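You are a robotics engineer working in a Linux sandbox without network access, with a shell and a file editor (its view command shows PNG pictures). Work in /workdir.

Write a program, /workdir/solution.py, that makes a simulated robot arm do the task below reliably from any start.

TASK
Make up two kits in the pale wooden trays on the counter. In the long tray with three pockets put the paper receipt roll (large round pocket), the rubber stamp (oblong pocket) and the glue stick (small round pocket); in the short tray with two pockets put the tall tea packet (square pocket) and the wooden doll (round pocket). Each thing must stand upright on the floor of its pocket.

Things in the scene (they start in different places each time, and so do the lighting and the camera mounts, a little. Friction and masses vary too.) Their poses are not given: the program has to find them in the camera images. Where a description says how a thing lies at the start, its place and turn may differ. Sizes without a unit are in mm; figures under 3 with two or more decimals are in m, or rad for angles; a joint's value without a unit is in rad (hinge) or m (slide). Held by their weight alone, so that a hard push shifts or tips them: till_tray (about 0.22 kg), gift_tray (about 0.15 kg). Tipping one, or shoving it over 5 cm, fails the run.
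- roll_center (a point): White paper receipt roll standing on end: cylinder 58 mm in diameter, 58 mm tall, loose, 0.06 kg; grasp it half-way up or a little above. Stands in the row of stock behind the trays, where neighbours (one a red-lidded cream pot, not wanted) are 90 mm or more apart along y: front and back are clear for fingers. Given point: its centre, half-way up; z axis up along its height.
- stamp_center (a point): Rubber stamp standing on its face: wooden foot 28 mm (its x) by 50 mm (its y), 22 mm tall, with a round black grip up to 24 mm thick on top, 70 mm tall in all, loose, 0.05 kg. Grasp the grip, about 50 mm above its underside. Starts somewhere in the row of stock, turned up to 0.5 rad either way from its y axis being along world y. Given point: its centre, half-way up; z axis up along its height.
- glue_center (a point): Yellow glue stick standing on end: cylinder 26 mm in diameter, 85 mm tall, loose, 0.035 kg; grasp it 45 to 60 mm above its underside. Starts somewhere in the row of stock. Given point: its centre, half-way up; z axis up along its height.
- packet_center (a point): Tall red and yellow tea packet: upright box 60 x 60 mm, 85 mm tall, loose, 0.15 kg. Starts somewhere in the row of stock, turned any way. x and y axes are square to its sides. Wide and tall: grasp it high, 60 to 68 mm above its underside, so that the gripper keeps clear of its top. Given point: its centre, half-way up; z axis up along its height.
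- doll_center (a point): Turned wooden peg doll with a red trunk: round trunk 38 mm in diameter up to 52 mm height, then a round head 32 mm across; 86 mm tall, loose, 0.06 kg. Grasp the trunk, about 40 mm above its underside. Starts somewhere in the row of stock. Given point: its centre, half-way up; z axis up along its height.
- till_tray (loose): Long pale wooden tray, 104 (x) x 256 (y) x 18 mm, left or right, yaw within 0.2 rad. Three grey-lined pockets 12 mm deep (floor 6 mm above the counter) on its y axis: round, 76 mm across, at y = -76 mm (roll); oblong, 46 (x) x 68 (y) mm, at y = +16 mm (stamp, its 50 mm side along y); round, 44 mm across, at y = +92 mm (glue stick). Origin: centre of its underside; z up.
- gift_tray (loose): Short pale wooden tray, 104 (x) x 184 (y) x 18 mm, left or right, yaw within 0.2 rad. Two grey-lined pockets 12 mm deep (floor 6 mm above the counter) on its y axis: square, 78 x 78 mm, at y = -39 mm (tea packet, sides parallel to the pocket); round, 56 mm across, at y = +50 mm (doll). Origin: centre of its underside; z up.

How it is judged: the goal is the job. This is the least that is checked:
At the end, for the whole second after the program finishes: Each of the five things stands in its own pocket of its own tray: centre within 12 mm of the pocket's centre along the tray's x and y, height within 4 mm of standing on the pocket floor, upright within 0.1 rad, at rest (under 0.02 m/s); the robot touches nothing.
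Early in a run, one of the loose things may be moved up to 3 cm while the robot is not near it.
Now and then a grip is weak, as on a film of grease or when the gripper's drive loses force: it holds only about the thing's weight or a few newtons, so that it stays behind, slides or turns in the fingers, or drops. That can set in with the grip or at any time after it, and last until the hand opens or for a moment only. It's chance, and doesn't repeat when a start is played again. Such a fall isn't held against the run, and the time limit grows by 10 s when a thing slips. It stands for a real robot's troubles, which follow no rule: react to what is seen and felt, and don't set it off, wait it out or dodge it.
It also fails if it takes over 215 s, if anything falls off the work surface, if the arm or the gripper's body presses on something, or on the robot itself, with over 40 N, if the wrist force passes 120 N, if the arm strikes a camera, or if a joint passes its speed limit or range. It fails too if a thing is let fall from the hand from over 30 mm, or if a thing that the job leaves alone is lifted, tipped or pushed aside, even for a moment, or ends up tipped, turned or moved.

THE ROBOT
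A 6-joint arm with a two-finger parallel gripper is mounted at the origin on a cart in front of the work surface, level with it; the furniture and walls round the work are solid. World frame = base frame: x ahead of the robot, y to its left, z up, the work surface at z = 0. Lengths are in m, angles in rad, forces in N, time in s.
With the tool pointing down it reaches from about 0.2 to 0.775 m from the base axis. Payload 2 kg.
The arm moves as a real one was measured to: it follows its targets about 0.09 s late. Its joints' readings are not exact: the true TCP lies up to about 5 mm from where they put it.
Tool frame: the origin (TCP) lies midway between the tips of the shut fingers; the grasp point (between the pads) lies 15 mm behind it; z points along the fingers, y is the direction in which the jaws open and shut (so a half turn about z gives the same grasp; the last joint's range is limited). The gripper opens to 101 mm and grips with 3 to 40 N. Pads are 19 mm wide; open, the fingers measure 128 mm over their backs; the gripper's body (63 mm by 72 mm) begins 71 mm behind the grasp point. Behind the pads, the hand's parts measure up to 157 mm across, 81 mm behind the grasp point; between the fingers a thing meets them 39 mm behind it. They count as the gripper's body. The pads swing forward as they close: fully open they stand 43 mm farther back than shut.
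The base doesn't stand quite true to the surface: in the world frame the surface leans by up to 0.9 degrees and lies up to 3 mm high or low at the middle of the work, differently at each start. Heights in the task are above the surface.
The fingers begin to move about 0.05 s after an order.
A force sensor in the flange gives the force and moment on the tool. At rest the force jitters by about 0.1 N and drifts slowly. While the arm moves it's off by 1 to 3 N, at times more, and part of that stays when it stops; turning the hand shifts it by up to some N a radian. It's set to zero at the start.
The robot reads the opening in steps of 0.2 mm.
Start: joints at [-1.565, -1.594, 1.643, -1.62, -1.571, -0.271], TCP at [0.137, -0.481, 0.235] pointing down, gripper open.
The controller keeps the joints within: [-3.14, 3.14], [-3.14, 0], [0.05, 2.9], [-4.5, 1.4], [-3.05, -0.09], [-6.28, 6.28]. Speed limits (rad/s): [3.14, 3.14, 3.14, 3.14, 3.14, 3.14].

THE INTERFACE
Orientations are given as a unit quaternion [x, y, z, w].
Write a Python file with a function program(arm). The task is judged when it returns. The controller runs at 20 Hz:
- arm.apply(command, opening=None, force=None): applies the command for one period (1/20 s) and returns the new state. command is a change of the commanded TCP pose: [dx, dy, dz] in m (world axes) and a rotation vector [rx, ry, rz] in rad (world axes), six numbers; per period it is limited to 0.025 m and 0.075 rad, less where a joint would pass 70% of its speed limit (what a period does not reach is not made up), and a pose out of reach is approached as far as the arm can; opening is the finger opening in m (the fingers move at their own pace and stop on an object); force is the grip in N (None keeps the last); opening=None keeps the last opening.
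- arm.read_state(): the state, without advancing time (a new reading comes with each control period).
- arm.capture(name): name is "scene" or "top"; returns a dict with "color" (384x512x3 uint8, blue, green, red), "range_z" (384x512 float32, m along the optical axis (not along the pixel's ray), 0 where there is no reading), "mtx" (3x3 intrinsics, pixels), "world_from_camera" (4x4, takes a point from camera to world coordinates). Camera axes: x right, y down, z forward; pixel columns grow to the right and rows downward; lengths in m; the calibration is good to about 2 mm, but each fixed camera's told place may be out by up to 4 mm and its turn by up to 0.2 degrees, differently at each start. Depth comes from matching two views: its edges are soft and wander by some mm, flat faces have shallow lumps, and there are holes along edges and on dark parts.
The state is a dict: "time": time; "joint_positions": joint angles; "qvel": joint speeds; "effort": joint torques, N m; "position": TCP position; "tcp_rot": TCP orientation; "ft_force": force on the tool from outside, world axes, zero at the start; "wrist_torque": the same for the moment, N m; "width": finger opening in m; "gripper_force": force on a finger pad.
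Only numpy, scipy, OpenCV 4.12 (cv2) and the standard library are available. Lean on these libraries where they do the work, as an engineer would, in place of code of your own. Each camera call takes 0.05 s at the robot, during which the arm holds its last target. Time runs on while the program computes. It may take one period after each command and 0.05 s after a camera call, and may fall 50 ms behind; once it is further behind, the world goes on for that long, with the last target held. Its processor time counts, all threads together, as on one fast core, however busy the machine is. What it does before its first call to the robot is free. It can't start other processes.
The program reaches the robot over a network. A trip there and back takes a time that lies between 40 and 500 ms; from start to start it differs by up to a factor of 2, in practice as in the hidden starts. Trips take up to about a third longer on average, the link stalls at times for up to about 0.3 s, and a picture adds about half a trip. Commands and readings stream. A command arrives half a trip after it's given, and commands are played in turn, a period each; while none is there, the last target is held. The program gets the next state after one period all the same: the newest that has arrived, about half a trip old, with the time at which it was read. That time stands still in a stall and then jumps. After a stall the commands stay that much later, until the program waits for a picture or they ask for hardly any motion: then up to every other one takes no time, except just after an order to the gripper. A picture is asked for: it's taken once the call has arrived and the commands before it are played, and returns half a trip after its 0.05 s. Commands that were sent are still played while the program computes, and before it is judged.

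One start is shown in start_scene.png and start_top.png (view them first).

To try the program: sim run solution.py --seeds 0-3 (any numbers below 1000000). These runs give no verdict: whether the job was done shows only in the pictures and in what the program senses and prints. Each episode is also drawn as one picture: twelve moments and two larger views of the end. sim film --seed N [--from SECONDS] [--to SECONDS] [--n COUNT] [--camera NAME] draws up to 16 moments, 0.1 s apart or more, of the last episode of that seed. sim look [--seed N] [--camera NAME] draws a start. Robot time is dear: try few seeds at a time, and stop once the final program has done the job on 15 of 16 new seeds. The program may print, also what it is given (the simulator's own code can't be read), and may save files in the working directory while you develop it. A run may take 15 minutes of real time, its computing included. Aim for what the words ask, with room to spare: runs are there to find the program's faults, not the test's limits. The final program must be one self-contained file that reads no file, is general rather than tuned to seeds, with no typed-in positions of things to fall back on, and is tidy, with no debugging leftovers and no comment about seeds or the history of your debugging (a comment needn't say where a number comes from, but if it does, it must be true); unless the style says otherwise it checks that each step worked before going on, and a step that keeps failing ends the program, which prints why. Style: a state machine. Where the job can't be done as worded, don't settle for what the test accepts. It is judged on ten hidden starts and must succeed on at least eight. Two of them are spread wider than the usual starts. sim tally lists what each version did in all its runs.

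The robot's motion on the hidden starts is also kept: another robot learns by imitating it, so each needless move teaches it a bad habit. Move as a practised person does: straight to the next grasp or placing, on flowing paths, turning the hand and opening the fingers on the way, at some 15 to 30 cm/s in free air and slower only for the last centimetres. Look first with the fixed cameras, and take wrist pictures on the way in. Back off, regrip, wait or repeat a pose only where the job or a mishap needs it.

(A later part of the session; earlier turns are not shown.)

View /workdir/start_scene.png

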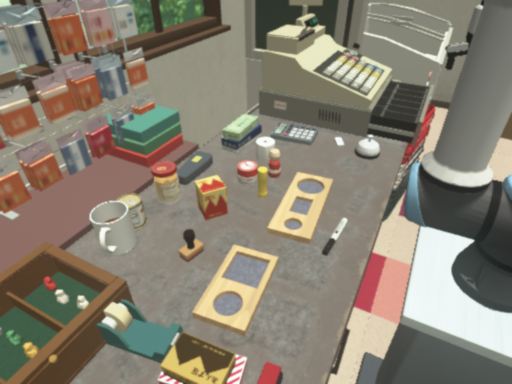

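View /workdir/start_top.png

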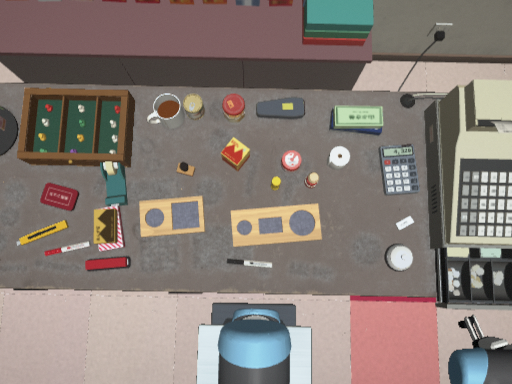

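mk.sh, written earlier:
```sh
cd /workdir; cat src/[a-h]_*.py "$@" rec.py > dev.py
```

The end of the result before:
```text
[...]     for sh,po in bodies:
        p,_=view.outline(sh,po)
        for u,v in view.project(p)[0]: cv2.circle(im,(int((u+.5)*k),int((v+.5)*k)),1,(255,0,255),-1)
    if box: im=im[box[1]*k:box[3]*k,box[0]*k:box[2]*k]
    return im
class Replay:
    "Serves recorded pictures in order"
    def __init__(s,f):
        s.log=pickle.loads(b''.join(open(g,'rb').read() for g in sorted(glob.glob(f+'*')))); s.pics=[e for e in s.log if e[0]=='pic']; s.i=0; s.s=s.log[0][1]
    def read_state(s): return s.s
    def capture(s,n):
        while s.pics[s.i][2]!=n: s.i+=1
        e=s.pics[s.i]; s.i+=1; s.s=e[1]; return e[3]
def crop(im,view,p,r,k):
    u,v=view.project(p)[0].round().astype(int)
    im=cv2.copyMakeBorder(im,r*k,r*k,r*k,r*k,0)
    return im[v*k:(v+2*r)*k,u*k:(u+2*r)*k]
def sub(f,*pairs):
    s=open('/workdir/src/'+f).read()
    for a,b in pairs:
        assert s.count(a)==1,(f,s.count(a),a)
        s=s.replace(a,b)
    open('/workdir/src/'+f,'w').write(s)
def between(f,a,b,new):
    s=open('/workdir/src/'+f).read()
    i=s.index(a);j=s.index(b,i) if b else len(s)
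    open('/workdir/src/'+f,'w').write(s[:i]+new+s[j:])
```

```bash
cd /workdir && cat t8.py src/h_log.py; python t8.py data/r30455549.pkl -2 100 | tail -8
```

View /workdir/pics/film_42_8.png

```text
from dv import *
import sys
a=Replay(sys.argv[1]);idx=list(map(int,sys.argv[2:]))
print([(i,e[2],round(e[1]['time'],1)) for i,e in enumerate(a.pics)])
cv2.imwrite('pics/z.png',np.hstack([cv2.resize(a.pics[i][3]['color'][80:330,90:420],None,fx=2.6,fy=2.6,interpolation=cv2.INTER_CUBIC) for i in idx]))


def log(*a):
    out=[];prev=None
    if a[0]=='track' and a[2].quality>.62 and a[2].support>25 and norm((a[2].pose-a[3])[:3,3])<.0035: return
    if a[0]=='  cand' or a[0]=='carry' or a[0]=='in grip' and a[2].quality>.6 and norm((a[2].pose-a[3])[:3,3])<.005 or a[0]=='gripped' and a[2]>15 or a[0]=='start' and a[2].quality>.68 or a[0] in('hidden','align','travel','lower') or a[0]=='==' and a[1] in ('choose','carry','lower'): return
    for x in a:
        if isinstance(x,Fit):
            prev=x.pose
            out.append('q%.2f s%.0f'%(x.quality,x.support)+('' if prev is None else ' at %s ax %s yaw %.2f'%((prev[:3,3]*1000).round(),prev[:3,2].round(2),yaw_of(prev))))
        elif isinstance(x,np.ndarray) and x.shape==(4,4):
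            out.append('d %s r %s'%(((prev-x)[:3,3]*1000).round(1),turn_between(x,prev).round(2)))
        elif isinstance(x,(list,float,np.ndarray)): out.append(str(np.round(x,3)))
        else: out.append(str(x))
    print(*out)
[(0, 'top', 0.4), (1, 'scene', 0.9), (2, 'scene', 4.6), (3, 'scene', 6.3), (4, 'scene', 8.3), (5, 'top', 11.3), (6, 'scene', 11.8), (7, 'scene', 15.6), (8, 'scene', 16.9), (9, 'top', 22.1), (10, 'scene', 25.4), (11, 'scene', 27.1), (12, 'top', 31.1), (13, 'scene', 31.5), (14, 'top', 45.2), (15, 'top', 48.0), (16, 'scene', 48.5), (17, 'scene', 52.0), (18, 'scene', 53.5), (19, 'top', 56.4), (20, 'scene', 56.9), (21, 'top', 58.7), (22, 'scene', 61.5), (23, 'scene', 63.6), (24, 'scene', 66.4), (25, 'scene', 68.7), (26, 'scene', 71.3), (27, 'scene', 72.4), (28, 'scene', 74.3), (29, 'top', 76.0), (30, 'scene', 78.7), (31, 'scene', 80.7), (32, 'top', 82.9), (33, 'scene', 83.4), (34, 'top', 86.3), (35, 'scene', 86.7), (36, 'top', 88.1), (37, 'scene', 88.5)]
Traceback (most recent call last):
  File "/workdir/t8.py", line 5, in <module>
    cv2.imwrite('pics/z.png',np.hstack([cv2.resize(a.pics[i][3]['color'][80:330,90:420],None,fx=2.6,fy=2.6,interpolation=cv2.INTER_CUBIC) for i in idx]))
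                                                   ~~~~~~^^^
IndexError: list index out of range
```

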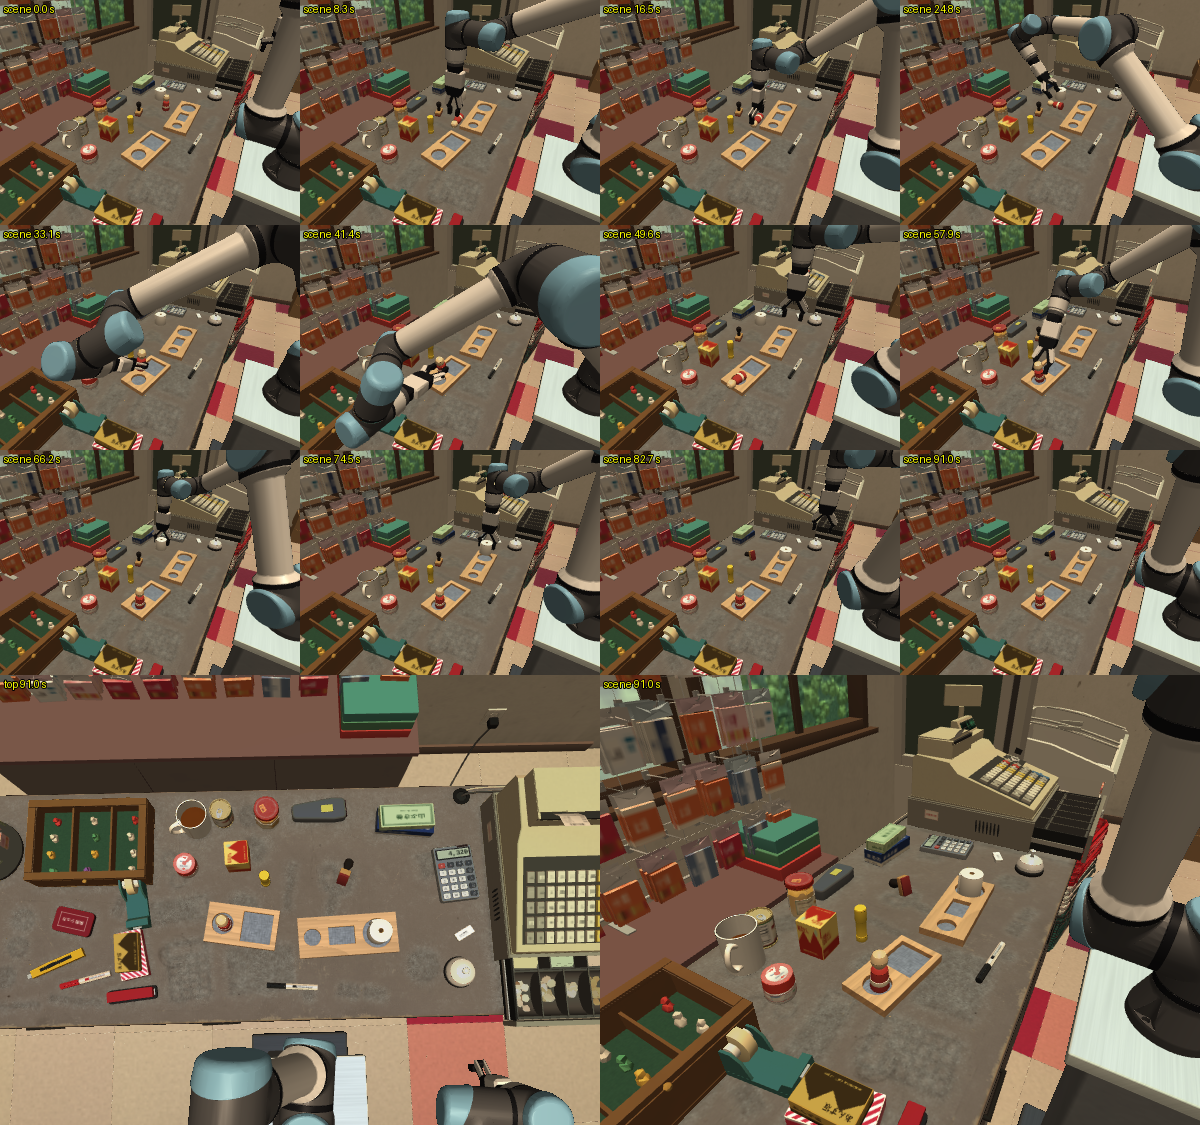

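```bash
cd /workdir && cat > /tmp/e1.py <<'E'
from ed import *
sub('e_world.py',("""            for level in (0, 14 * MM):
                lying = [pose_of(level * UP) @ laid_down(shape, yaw) for yaw in np.arange(24) * np.pi / 12]
""","""            spins = (0, np.pi / 2) if THINGS[name].symmetry == 2 else (0,)
            for level, spin in lattice([0, 14 * MM], spins):
                lying = [pose_of(level * UP) @ laid_down(shape, yaw, spin) for yaw in np.arange(24) * np.pi / 12]
"""))
E
PYTHONPATH=. python /tmp/e1.py
cat > t12.py <<'E'
from dv import *
import dv
a=Replay('data/r30455549.pkl')
R=Robot(a); W=World(R)
a.i=34; R.state=a.pics[34][1]; R.target=R.reading()
views=[W.look('top'),W.look('scene')]
W.lost|={'doll','roll','stamp'}
_l=dv.log
for n in('doll','roll'): W.find(n,views)
def l2(*x): _l(*(('c',)+x[1:] if x[0]=='  cand' else x))
dv.log=l2
W.find('stamp',views)
ims=[crop(draw(a.pics[34+i][3],views[i],[(SHAPES['stamp'],W.poses['stamp'])],k=8),views[i],np.array([.6,-.11,.02]),30,8) for i in (0,1)]
cv2.imwrite('pics/z.png',np.hstack(ims))
for g in (pocket_goals,staging_goals):
    p=plan_transfer(W,'stamp',g); print(p and (attitude_of(W.poses['stamp']@p.grip),attitude_of(p.goal@p.grip),p.width,p.goal))
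E
python t12.py
```

View /workdir/pics/z.png

```text
found doll q0.83 s89 at [487. 189.   6.] ax [0. 0. 1.] yaw 0.03
found roll q0.85 s128 at [ 455. -206.    6.] ax [-0.  0.  1.] yaw 0.06
c stamp q0.25 s40 at [514. 160.  -1.] ax [-0.16  0.14  0.98] yaw -0.93
c stamp q0.55 s61 at [483. 169.  -2.] ax [0.15 0.09 0.98] yaw -0.23
c stamp q0.24 s40 at [507. 165.  -8.] ax [-0.02  0.08  1.  ] yaw -0.05
c stamp q0.46 s56 at [492. 156.   3.] ax [-0.02  0.32  0.95] yaw -1.71
c stamp q0.13 s32 at [515. 148.  24.] ax [-0.45  0.88 -0.12] yaw -2.27
c stamp q0.57 s59 at [442. 199.  -0.] ax [ 0.96 -0.21  0.2 ] yaw -0.65
c stamp q0.40 s62 at [539. 188.  13.] ax [-0.9   0.4  -0.18] yaw -1.12
c stamp q0.46 s97 at [ 586. -129.   17.] ax [ 0.98 -0.18 -0.11] yaw 2.68
c stamp q0.00 s2 at [674. 173.  24.] ax [ 0.5  -0.87  0.  ] yaw 0.52
c stamp q0.80 s139 at [ 592. -118.   29.] ax [ 0.87 -0.36 -0.32] yaw 1.18
c stamp q0.07 s50 at [481. 192.  24.] ax [ 0.65 -0.75 -0.12] yaw 0.72
c stamp q0.18 s18 at [665. 183.  26.] ax [ 0.56 -0.83 -0.07] yaw 0.59
c stamp q0.09 s15 at [659. 173.  32.] ax [ 0.68 -0.71 -0.15] yaw 2.04
c stamp q0.17 s31 at [762.  82.  40.] ax [-0.81  0.42 -0.41] yaw 0.09
c stamp q0.01 s25 at [685. 130.  26.] ax [-0.34  0.94 -0.09] yaw -0.02
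c stamp q0.12 s48 at [483. 185.  35.] ax [ 0.68 -0.73 -0.09] yaw 1.03
c stamp q0.48 s90 at [364. 443.  45.] ax [ 0.63 -0.77 -0.11] yaw 0.70
c stamp q0.48 s66 at [410. 450.  38.] ax [-0.31 -0.95 -0.02] yaw -0.32
c stamp q0.07 s46 at [482. 193.  40.] ax [ 0.58 -0.81  0.09] yaw 0.61
c stamp q0.34 s80 at [393. 448.  36.] ax [-0.42 -0.9   0.11] yaw -0.43
  ends q0.80 s140 at [ 592. -118.   29.] ax [ 0.87 -0.36 -0.33] yaw 1.19 q0.13 s95 at [ 633. -135.   -0.] ax [-0.66  0.28  0.7 ] yaw 1.19
found stamp q0.80 s140 at [ 592. -118.   29.] ax [ 0.87 -0.36 -0.33] yaw 1.19
None
(array([0.0606, 0.1472, 1.18  ]), array([-0.1637, -0.0628,  0.2693]), 0.024, array([[ 0.9636,  0.    ,  0.2675,  0.5906],
       [ 0.2675,  0.    , -0.9636, -0.0861],
       [-0.    ,  1.    ,  0.    ,  0.0343],
       [ 0.    ,  0.    ,  0.    ,  1.    ]]))
```

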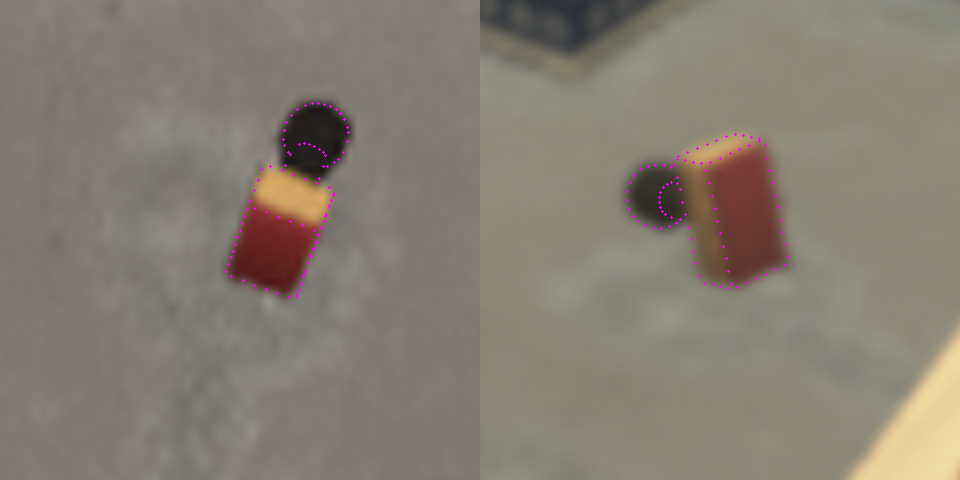

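```bash
cd /workdir && cat > /tmp/e2.py <<'E'
from ed import *
between('f_plan.py',"    spots = spots[np.argsort(norm(spots - pose[:3, 3], axis=1))[:4]]","def plan_transfer",'''    spots = spots[np.argsort(norm(spots - pose[:3, 3], axis=1))]
    if tilt_of(pose) < STANDING:
        return [pose_of(spot, yaw_of(pose) * UP) for spot in spots[:4]]

    def open_to_leaning_hand(spot, yaw):
        heading = np.array([np.cos(yaw), np.sin(yaw), 0])
        attitude = MAX_LEAN * np.cross(UP, heading) + (yaw + np.pi / 2) * UP
        tool = tool_poses([spot + 15 * MM * UP], attitude[None])[0]
        return terrain.admits_arm(tool) and room_for_hand(terrain, pose_of(20 * MM * UP) @ tool, 60 * MM) >= CELL

    spin = np.pi - np.arctan2(pose[2, 1], pose[2, 0])
    if THINGS[name].symmetry:
        spin = np.round(spin / (np.pi / 2)) * np.pi / 2
    tips_room = max(0, 22 * MM - THINGS[name].width / 2)  # the finger tips may reach below a thin thing
    goals = (pose_of(spot + tips_room * UP) @ laid_down(shape, yaw, spin)
             for spot in spots for yaw in (-1.3, -0.6, 0, 0.6, 1.3) if open_to_leaning_hand(spot, yaw))
    return list(islice(goals, 15))


''')
sub('a_head.py',("import combinations, permutations","import combinations, islice, permutations"))
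sub('e_world.py',("if loose.quality > max(GOOD, firm.quality + margin):","if loose.quality > max(GOOD, firm.quality + margin) and loose.support > 15:"))
sub('g_job.py',("        if self.doubt == UNKNOWN:\n            world.lost.add","        if self.doubt == UNKNOWN or not self.plan.into_pocket:\n            world.lost.add"),
("""                world.update([view], without=self.name)
                return self.choose
""","""                world.update([view], without=self.name)
                return self.choose if world.seated(self.name) or world.lost else self.replan()
"""),
("""            self.plan = plan_transfer(world, self.name, pocket_goals if self.plan.into_pocket else staging_goals)
            return self.reach if self.plan else self.choose
""","""            return self.replan()
"""),
("""    # -- states
""",'''    def replan(self):
        """Go for the same thing again, where it is now."""
        self.plan = plan_transfer(self.world, self.name, pocket_goals if self.plan.into_pocket else staging_goals)
        return self.reach if self.plan else self.choose

    # -- states
'''))
E
PYTHONPATH=. python /tmp/e2.py
cat >> t12.py <<'E'
t=time.process_time(); gs=staging_goals(W,'stamp',W.terrain('stamp')); print('t',time.process_time()-t)
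for g in gs:
    c=moved(g,SHAPES['stamp'].centre); ax=g[:3,2]
    g2=pose_of(-.014*UP)@about(c,.33*np.cross(UP,ax))@g
    W.poses['stamp']=g2
    p=plan_transfer(W,'stamp',pocket_goals); print(c,g2[:3,2],p and (attitude_of(g2@p.grip),attitude_of(p.goal@p.grip),p.width))
E
python t12.py | grep -v '^c '
```

```text
found doll q0.83 s89 at [487. 189.   6.] ax [0. 0. 1.] yaw 0.03
found roll q0.85 s128 at [ 455. -206.    6.] ax [-0.  0.  1.] yaw 0.06
  ends q0.80 s140 at [ 592. -118.   29.] ax [ 0.87 -0.36 -0.33] yaw 1.19 q0.13 s95 at [ 633. -135.   -0.] ax [-0.66  0.28  0.7 ] yaw 1.19
found stamp q0.80 s140 at [ 592. -118.   29.] ax [ 0.87 -0.36 -0.33] yaw 1.19
None
(array([0.0606, 0.1472, 1.18  ]), array([-0.1637, -0.0628,  0.2693]), 0.024, array([[ 0.9636,  0.    ,  0.2675,  0.5606],
       [ 0.2675,  0.    , -0.9636, -0.0261],
       [-0.    ,  1.    ,  0.    ,  0.0343],
       [ 0.    ,  0.    ,  0.    ,  1.    ]]))
t 0.12933505899999886
[ 0.57   -0.06    0.0343] [ 0.2531 -0.9116 -0.324 ] (array([0.8225, 0.2283, 0.2708]), array([-1.0462, -0.0447,  0.0427]), 0.024)
[ 0.6    -0.03    0.0343] [ 0.2531 -0.9116 -0.324 ] (array([0.8225, 0.2283, 0.2708]), array([-1.0462, -0.0447,  0.0427]), 0.024)
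[ 0.57   -0.03    0.0343] [ 0.2531 -0.9116 -0.324 ] (array([0.8225, 0.2283, 0.2708]), array([-1.0462, -0.0447,  0.0427]), 0.024)
[ 0.57   -0.03    0.0343] [ 0.7808 -0.5342 -0.324 ] (array([0.482 , 0.7045, 0.9708]), array([-1.0462, -0.0447,  0.0427]), 0.024)
[ 0.6    -0.21    0.0343] [ 0.7808  0.5342 -0.324 ] (array([-0.5805,  0.8486, -0.9708]), array([0.8719, 0.0373, 0.0427]), 0.024)
[ 0.57   -0.21    0.0343] [ 0.7808  0.5342 -0.324 ] (array([-0.5805,  0.8486, -0.9708]), array([0.8719, 0.0373, 0.0427]), 0.024)
[ 0.63   -0.03    0.0343] [ 0.2531 -0.9116 -0.324 ] (array([0.8225, 0.2283, 0.2708]), array([-1.0462, -0.0447,  0.0427]), 0.024)
[0.6    0.     0.0343] [ 0.2531 -0.9116 -0.324 ] (array([0.8225, 0.2283, 0.2708]), array([-1.0462, -0.0447,  0.0427]), 0.024)
[ 0.6    -0.24    0.0343] [ 0.7808  0.5342 -0.324 ] (array([-0.482 ,  0.7045, -0.9708]), array([1.0462, 0.0447, 0.0427]), 0.024)
[ 0.57   -0.24    0.0343] [ 0.7808  0.5342 -0.324 ] (array([-0.5805,  0.8486, -0.9708]), array([0.8719, 0.0373, 0.0427]), 0.024)
[0.63   0.     0.0343] [ 0.2531 -0.9116 -0.324 ] (array([0.8225, 0.2283, 0.2708]), array([-1.0462, -0.0447,  0.0427]), 0.024)
[ 0.57   -0.27    0.0343] [ 0.7808  0.5342 -0.324 ] (array([-0.482 ,  0.7045, -0.9708]), array([1.0462, 0.0447, 0.0427]), 0.024)
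```

```bash
cd /workdir && sh mk.sh drop.py && sim run dev.py --seeds 8,9 2>&1 | cut -c1-220
```

```text
seed 8: ran (74.56 s, 2.31 s of it while the program computed)
  peaks (forces smoothed over 0.04 s; joint_speed as a share of its limit): {'wrist_N': 22.35, 'joint_speed': 0.59}
  printed:
    plan doll [ 0. -0.  0.] [ 0. -0. -0.] 0.034 0.068 True
    == reach doll 0.88
    track till tray q0.81 s180 at [ 452. -128.    0.] ax [-0.  0.  1.] yaw 0.05 d [16.6  5.2 -0. ] r [-0. -0.  0.] [1.]
    == grip doll 5.39
    DROP doll 0 16
    == slipped doll 7.77
    the doll has slipped out of the hand
    track stamp q0.62 s57 at [640. -55.  -0.] ax [-0.  0.  1.] yaw 0.28 d [-0.6  0.7 -0. ] r [-0.    0.    0.02] [0.617]
    == reach doll 8.63
    == grip doll 10.08
    == aim doll 13.24
    in hand doll q0.81 s36 at [491. 195.  54.] ax [-0.  0.  1.] yaw 0.15 d [ 1.5  1.2 -0.6] r [-0.  0. -0.] 1
    lowered [] [-1.047  1.04  -0.746] 0.032 18.255
    == release doll 15.02
    track roll q0.81 s57 at [ 617. -250.   -0.] ax [-0.  0.  1.] yaw -0.08 d [ 1.9 -3.4  0. ] r [ 0.   -0.   -0.01] [1.]
    plan glue [-0.    -0.    -0.262] [-0. -0. -0.] 0.026 0.06 True
    == reach glue 15.62
    == grip glue 17.36
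    track roll q0.71 s44 at [ 615. -247.   -0.] ax [-0.  0.  1.] yaw -0.10 d [-1.7  3.1  0. ] r [-0.   -0.   -0.02] [1.]
    DROP glue 0 16
    == slipped glue 19.73
    the glue has slipped out of the hand
    == reach glue 20.64
    == grip glue 22.07
    == aim glue 24.61
    in hand glue q0.73 s49 at [447. -36.  54.] ax [-0.  0.  1.] yaw -0.03 d [-0.5 -0.1 -0.1] r [-0.  0. -0.] 1
    lowered [] [-0.257  1.318 -0.047] 0.025 17.761
    == release glue 26.36
    track roll q0.80 s57 at [ 617. -250.   -0.] ax [-0.  0.  1.] yaw -0.16 d [ 1.7 -3.3  0. ] r [ 0.   -0.   -0.05] [1.]
    plan packet [-0.    -0.     0.087] [-0.   -0.   -0.16] 0.06 0.094 True
    == reach packet 26.92
    == grip packet 29.07
    track roll q0.71 s44 at [ 615. -247.   -0.] ax [-0.  0.  1.] yaw -0.17 d [-1.4  3.4  0. ] r [-0.   -0.   -0.01] [1.]
    DROP packet 0 16
    == slipped packet 31.44
    the packet has slipped out of the hand
    track packet q0.76 s101 at [649. 151.  -0.] ax [0. 0. 1.] yaw 0.02 d [-7.2 -1.2 -0. ] r [-0.    0.   -0.06] [1.]
    == reach packet 32.91
    == grip packet 34.22
    == aim packet 36.69
    in hand packet q0.80 s78 at [477. 106.  43.] ax [-0.  0.  1.] yaw -0.15 d [ 1.3  0.1 -1.1] r [-0.   -0.    0.01] 1
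    lowered [] [-1.29   2.035 -0.651] 0.06 21.858
    == release packet 38.44
    track roll q0.84 s57 at [ 616. -250.   -0.] ax [-0.  0.  1.] yaw -0.09 d [ 1.3 -3.5  0. ] r [-0.   -0.    0.08] [1.]
    track doll q0.77 s16 at [489. 192.   6.] ax [-0.  0.  1.] yaw 0.12 d [-0.4 -1.2 -0. ] r [ 0.    0.   -0.03] [0.744]
    plan stamp [-0. -0.  0.] [-0.    -0.    -0.217] 0.024 0.058 True
    == reach stamp 38.98
    == grip stamp 40.75
    track roll q0.71 s45 at [ 615. -247.   -0.] ax [-0.  0.  1.] yaw -0.08 d [-1.5  3.4  0. ] r [-0.   -0.    0.02] [1.]
    DROP stamp 0 16
    == slipped stamp 43.18
    the stamp has slipped out of the hand
    == reach stamp 44.09
    == grip stamp 45.53
    == aim stamp 48.0
    in hand stamp q0.73 s53 at [ 452. -111.   39.] ax [-0.  0.  1.] yaw 0.04 d [ 1.3  0.4 -0.7] r [-0.    0.   -0.01] 1
    lowered [] [-0.929  2.33  -0.622] 0.022 17.669
    == release stamp 49.67
    track roll q0.82 s58 at [ 616. -250.   -0.] ax [-0.  0.  1.] yaw -0.04 d [ 1.6 -3.2  0. ] r [ 0.   -0.    0.03] [1.]
    plan roll [-0. -0. -0.] [-0. -0. -0.] 0.058 0.092 True
    == reach roll 50.23
    == grip roll 52.08
    DROP roll 0.55 3
    == slipped roll 54.49
    the roll has slipped out of the hand
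    == recover roll 56.0
      ends q0.77 s94 at [ 550. -197.   26.] ax [0.99 0.05 0.12] yaw 1.44 q0.77 s94 at [ 608. -194.   32.] ax [-0.99 -0.05 -0.12] yaw 1.44
    found roll q0.77 s94 at [ 550. -197.   26.] ax [0.99 0.05 0.12] yaw 1.44
    plan roll [-0.062  0.755 -1.489] [ 0.691 -0.099 -0.143] 0.058 0.092 True
    == reach roll 58.88
    == grip roll 63.25
    gripped 0.058 4.961 [0.866 7.19  1.546]
    weak grip on the roll: gripping again
    == grip roll 64.67
    in grip roll q0.70 s35 at [ 549. -203.   26.] ax [0.95 0.28 0.12] yaw 1.68 d [-2.9 -5.2 -0. ] r [-0.    0.    0.08]
    == aim roll 68.2
    in hand roll q0.75 s82 at [ 455. -200.   44.] ax [-0.  0.  1.] yaw 2.00 d [-0.3  3.7  0. ] r [-0. -0.  0.] 2
    lowered [0.002] [-3.083 -2.394 12.016] 0.057 22.127
    == release roll 70.33
    == finish roll 70.93
    track roll q0.87 s119 at [ 456. -210.    6.] ax [-0.  0.  1.] yaw 1.97 d [ 0.9 -5.7 -0. ] r [-0.   -0.   -0.03] [1.    0.934]
    end packet [0.173 0.694] 0.8 roll [ 0.465 -6.149] 0.88 doll [ 0.246 -0.341] 0.82 glue [-0.319 -0.337] 0.73 stamp [0.438 0.026] 0.85
    both kits are made up
    LOG data/r31082611.pkl
seed 9: ran (88.66 s, 3.27 s of it while the program computed)
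  peaks (forces smoothed over 0.04 s; joint_speed as a share of its limit): {'wrist_N': 46.02, 'joint_speed': 0.54}
  printed:
    plan roll [-0.  0.  0.] [-0. -0.  0.] 0.058 0.092 True
    == reach roll 0.82
    track stamp q0.80 s92 at [ 568. -205.   -0.] ax [-0.  0.  1.] yaw 0.15 d [-13.7  20.5  -0. ] r [-0.   -0.   -0.01] [1.]
    == grip roll 5.87
    in grip roll q0.70 s25 at [576. 209.  -0.] ax [0. 0. 1.] yaw -0.10 d [5.5 1.6 0. ] r [-0.    0.   -0.09]
    DROP roll 0 16
    == slipped roll 8.25
    the roll has slipped out of the hand
    track roll q0.73 s49 at [573. 204.  -0.] ax [-0.  0.  1.] yaw -0.06 d [-3.5 -3.   0. ] r [-0.   -0.   -0.05] [1.]
    == reach roll 9.6
    == grip roll 11.14
    == aim roll 14.56
    in hand roll q0.86 s50 at [ 420. -171.   44.] ax [-0.  0.  1.] yaw -0.06 d [-2.6  0.  -0.1] r [-0.  0. -0.] 1
    lowered [] [-0.568 -0.759 -0.654] 0.057 21.094
    == release roll 16.26
    track glue q0.61 s50 at [630.  19.  -0.] ax [-0.  0.  1.] yaw 0.07 d [ 0.  -0.2  0. ] r [-0. -0. -0.] [1.]
    plan stamp [-0. -0.  0.] [-0.    -0.    -0.208] 0.024 0.058 True
    == reach stamp 16.82
    == grip stamp 18.52
    DROP stamp 0 16
    == slipped stamp 20.86
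    the stamp has slipped out of the hand
    == reach stamp 21.76
    == grip stamp 23.12
    == slipped stamp 24.95
    the stamp has slipped out of the hand
    == reach stamp 25.76
    == grip stamp 26.77
    gripped 0.023 12.439 [-0.121 -1.003 -0.114]
    weak grip on the stamp: gripping again
    == grip stamp 28.17
    == aim stamp 30.66
    in hand stamp q0.74 s62 at [427. -79.  39.] ax [-0.  0.  1.] yaw -0.05 d [ 0.9  0.  -0.2] r [-0.  0.  0.] 1
    lowered [] [-0.764 -0.898 -1.168] 0.023 17.653
    == release stamp 32.33
    track glue q0.61 s48 at [630.  19.  -0.] ax [-0.  0.  1.] yaw 0.09 d [ 0.1 -0.2 -0. ] r [-0.   -0.    0.01] [1.]
    plan doll [ 0.  0. -0.] [-0. -0. -0.] 0.034 0.068 True
    == reach doll 32.88
    == grip doll 34.88
    DROP doll 0.76 3
    == aim doll 37.58
    in hand doll q0.24 s18 at [467. 281.  55.] ax [-0.  0.  1.] yaw 0.04 d [ 0.7 -0.1  0.3] r [ 0.  0. -0.] 1
      slid q0.67 s35 at [469. 282.   4.] ax [-0.  0.  1.] yaw 0.04 d [  2.    0.1 -50.5] r [0. 0. 0.] swung q0.77 s35 at [470. 271.  10.] ax [-0.    0.2   0.98] yaw 0.05 d [  3.  -10.7 -44.4] r [-0.2  -0.    0.01]
    the doll may have shifted in the fingers: feeling for the floor
    lowered [] [-0.166 -0.781 -0.955] 0.03 19.173
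    == release doll 40.67
    track glue q0.55 s51 at [630.  19.  -0.] ax [-0.  0.  1.] yaw 0.07 d [ 0.  -0.2  0. ] r [-0. -0. -0.] [1.]
    plan glue [-0. -0. -0.] [-0. -0. -0.] 0.026 0.06 True
    == reach glue 41.22
    == grip glue 43.27
    DROP glue 0.37 3
    == slipped glue 45.54
    the glue has slipped out of the hand
    track glue q0.00 s6 at [621.   6.  -0.] ax [0. 0. 1.] yaw 0.13 d [ -9.8 -14.    0. ] r [-0.    0.    0.05] [1.]
    == recover glue 46.36
      ends q0.91 s126 at [556.  12.  14.] ax [-0.97 -0.07  0.23] yaw -2.68 q0.89 s163 at [474.   6.  33.] ax [ 0.97  0.07 -0.22] yaw -2.30
    found glue q0.91 s126 at [556.  12.  14.] ax [-0.97 -0.07  0.23] yaw -2.68
    plan glue [ 0.035 -0.47  -1.497] [-0.862  0.136 -0.156] 0.026 0.06 True
    == reach glue 48.87
    == grip glue 52.92
    == aim glue 56.75
    in hand glue q0.89 s62 at [426.  -1.  58.] ax [-0.  0.  1.] yaw -1.64 d [-3.4  1.3  4.7] r [-0.  0. -0.] 2
    lowered [0.008] [-3.351 -0.176 19.667] 0.025 20.696
    the glue has caught on something: lifting it for another look
    == aim glue 59.58
    in hand glue q0.85 s59 at [430.  -4.  50.] ax [-0.  0.  1.] yaw -1.64 d [-0.6 -0.7 -3.4] r [-0.  0. -0.] 2
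    the glue may have shifted in the fingers: feeling for the floor
    lowered [0.001] [-0.888 -0.608  4.029] 0.025 19.947
    == release glue 64.84
    == recover glue 65.45
    found glue q0.84 s103 at [429.  -4.   6.] ax [-0.  0.  1.] yaw 0.03
    plan packet [-0.     0.    -0.757] [-0.    -0.    -0.122] 0.06 0.094 True
    == reach packet 68.22
    == grip packet 70.49
    DROP packet 0.58 3
    == slipped packet 73.73
    the packet has slipped out of the hand
    == recover packet 75.12
    found packet q0.82 s183 at [520.  57.   0.] ax [0. 0. 1.] yaw -0.39
    plan packet [-0.     0.    -0.388] [-0.    -0.    -0.122] 0.06 0.094 True
    == reach packet 78.01
    == grip packet 80.63
    == aim packet 82.89
    in hand packet q0.79 s77 at [456. 193.  43.] ax [-0.  0.  1.] yaw -0.11 d [ 0.3  0.1 -0.9] r [-0.    0.    0.01] 1
    lowered [] [-0.956 -0.647 -1.55 ] 0.06 21.932
    == release packet 84.6
    track glue q0.61 s17 at [429.  -3.   6.] ax [-0.  0.  1.] yaw 0.05 d [-0.   0.4  0. ] r [ 0.   -0.    0.02] [0.652]
    == finish packet 85.14
    end packet [-0.168  1.379] 0.8 roll [ 0.882 -2.97 ] 0.87 doll [1.996 1.397] 0.84 glue [-1.176 -0.666] 0.8 stamp [0.726 0.717] 0.85
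    both kits are made up
    LOG data/r31196562.pkl
seed 8 drawn, picture: /workdir/pics/film_44_8.png
seed 9 drawn, picture: /workdir/pics/film_44_9.png
2 run
```

View /workdir/pics/film_44_9.png

```bash
cd /workdir && cat pl.py; python - <<'E'
from dv import *
a=Replay('data/r31196562.pkl')
st=[e[1] for e in a.log if isinstance(e[1],dict)]
f=[(round(s['time'],2),round(float(norm(s['ft_force'])),1)) for s in st if norm(s['ft_force'])>8]
print(f)
E
```

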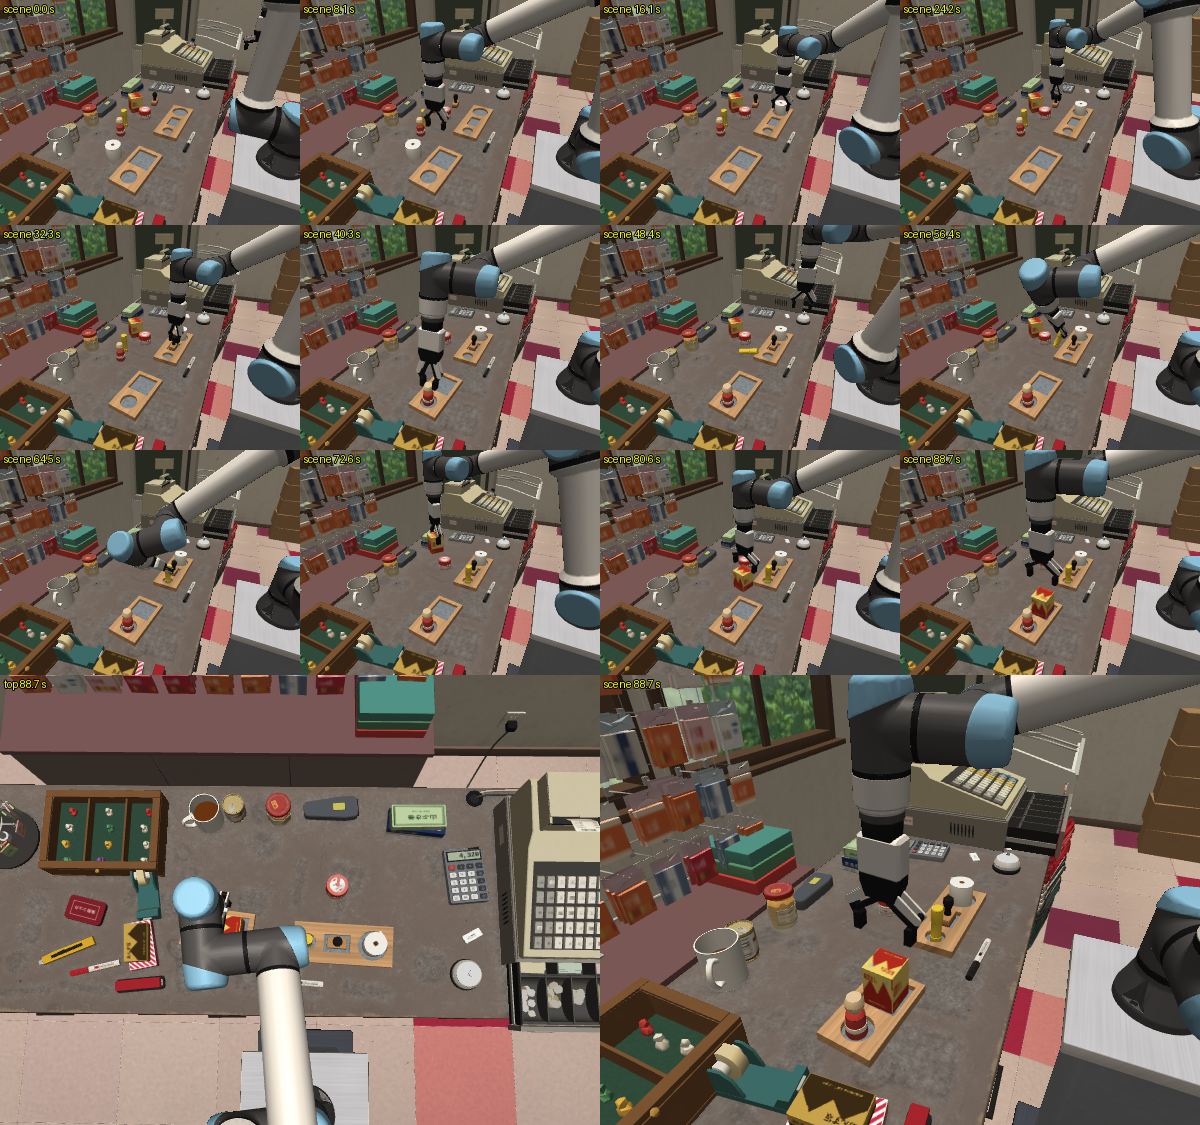

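```text
from dv import *
import sys
log=Replay(sys.argv[1]).log;a,b=float(sys.argv[2]),float(sys.argv[3])
tg=log[0][1]['position'].copy()
for e in log:
    s=e[1]
    if e[0]=='apply': tg=tg+e[2][:3]
    if a<=s['time']<=b: print('%.2f'%s['time'],e[0],e[2] if e[0]=='pic' else '',(tg*1000).round(1),(s['position']*1000).round(1),'cmd',None if e[0]!='apply' else e[3] and round(e[3],3),'w %.1f g %.1f'%(s['width']*1000,s['gripper_force']),s['ft_force'].round(1))
[(58.89, 20.0), (58.94, 42.3), (58.98, 47.5), (59.03, 44.6), (59.09, 42.7), (59.15, 47.1), (59.2, 45.6), (59.23, 46.5), (59.3, 41.9), (59.35, 29.9), (59.39, 9.4)]
```

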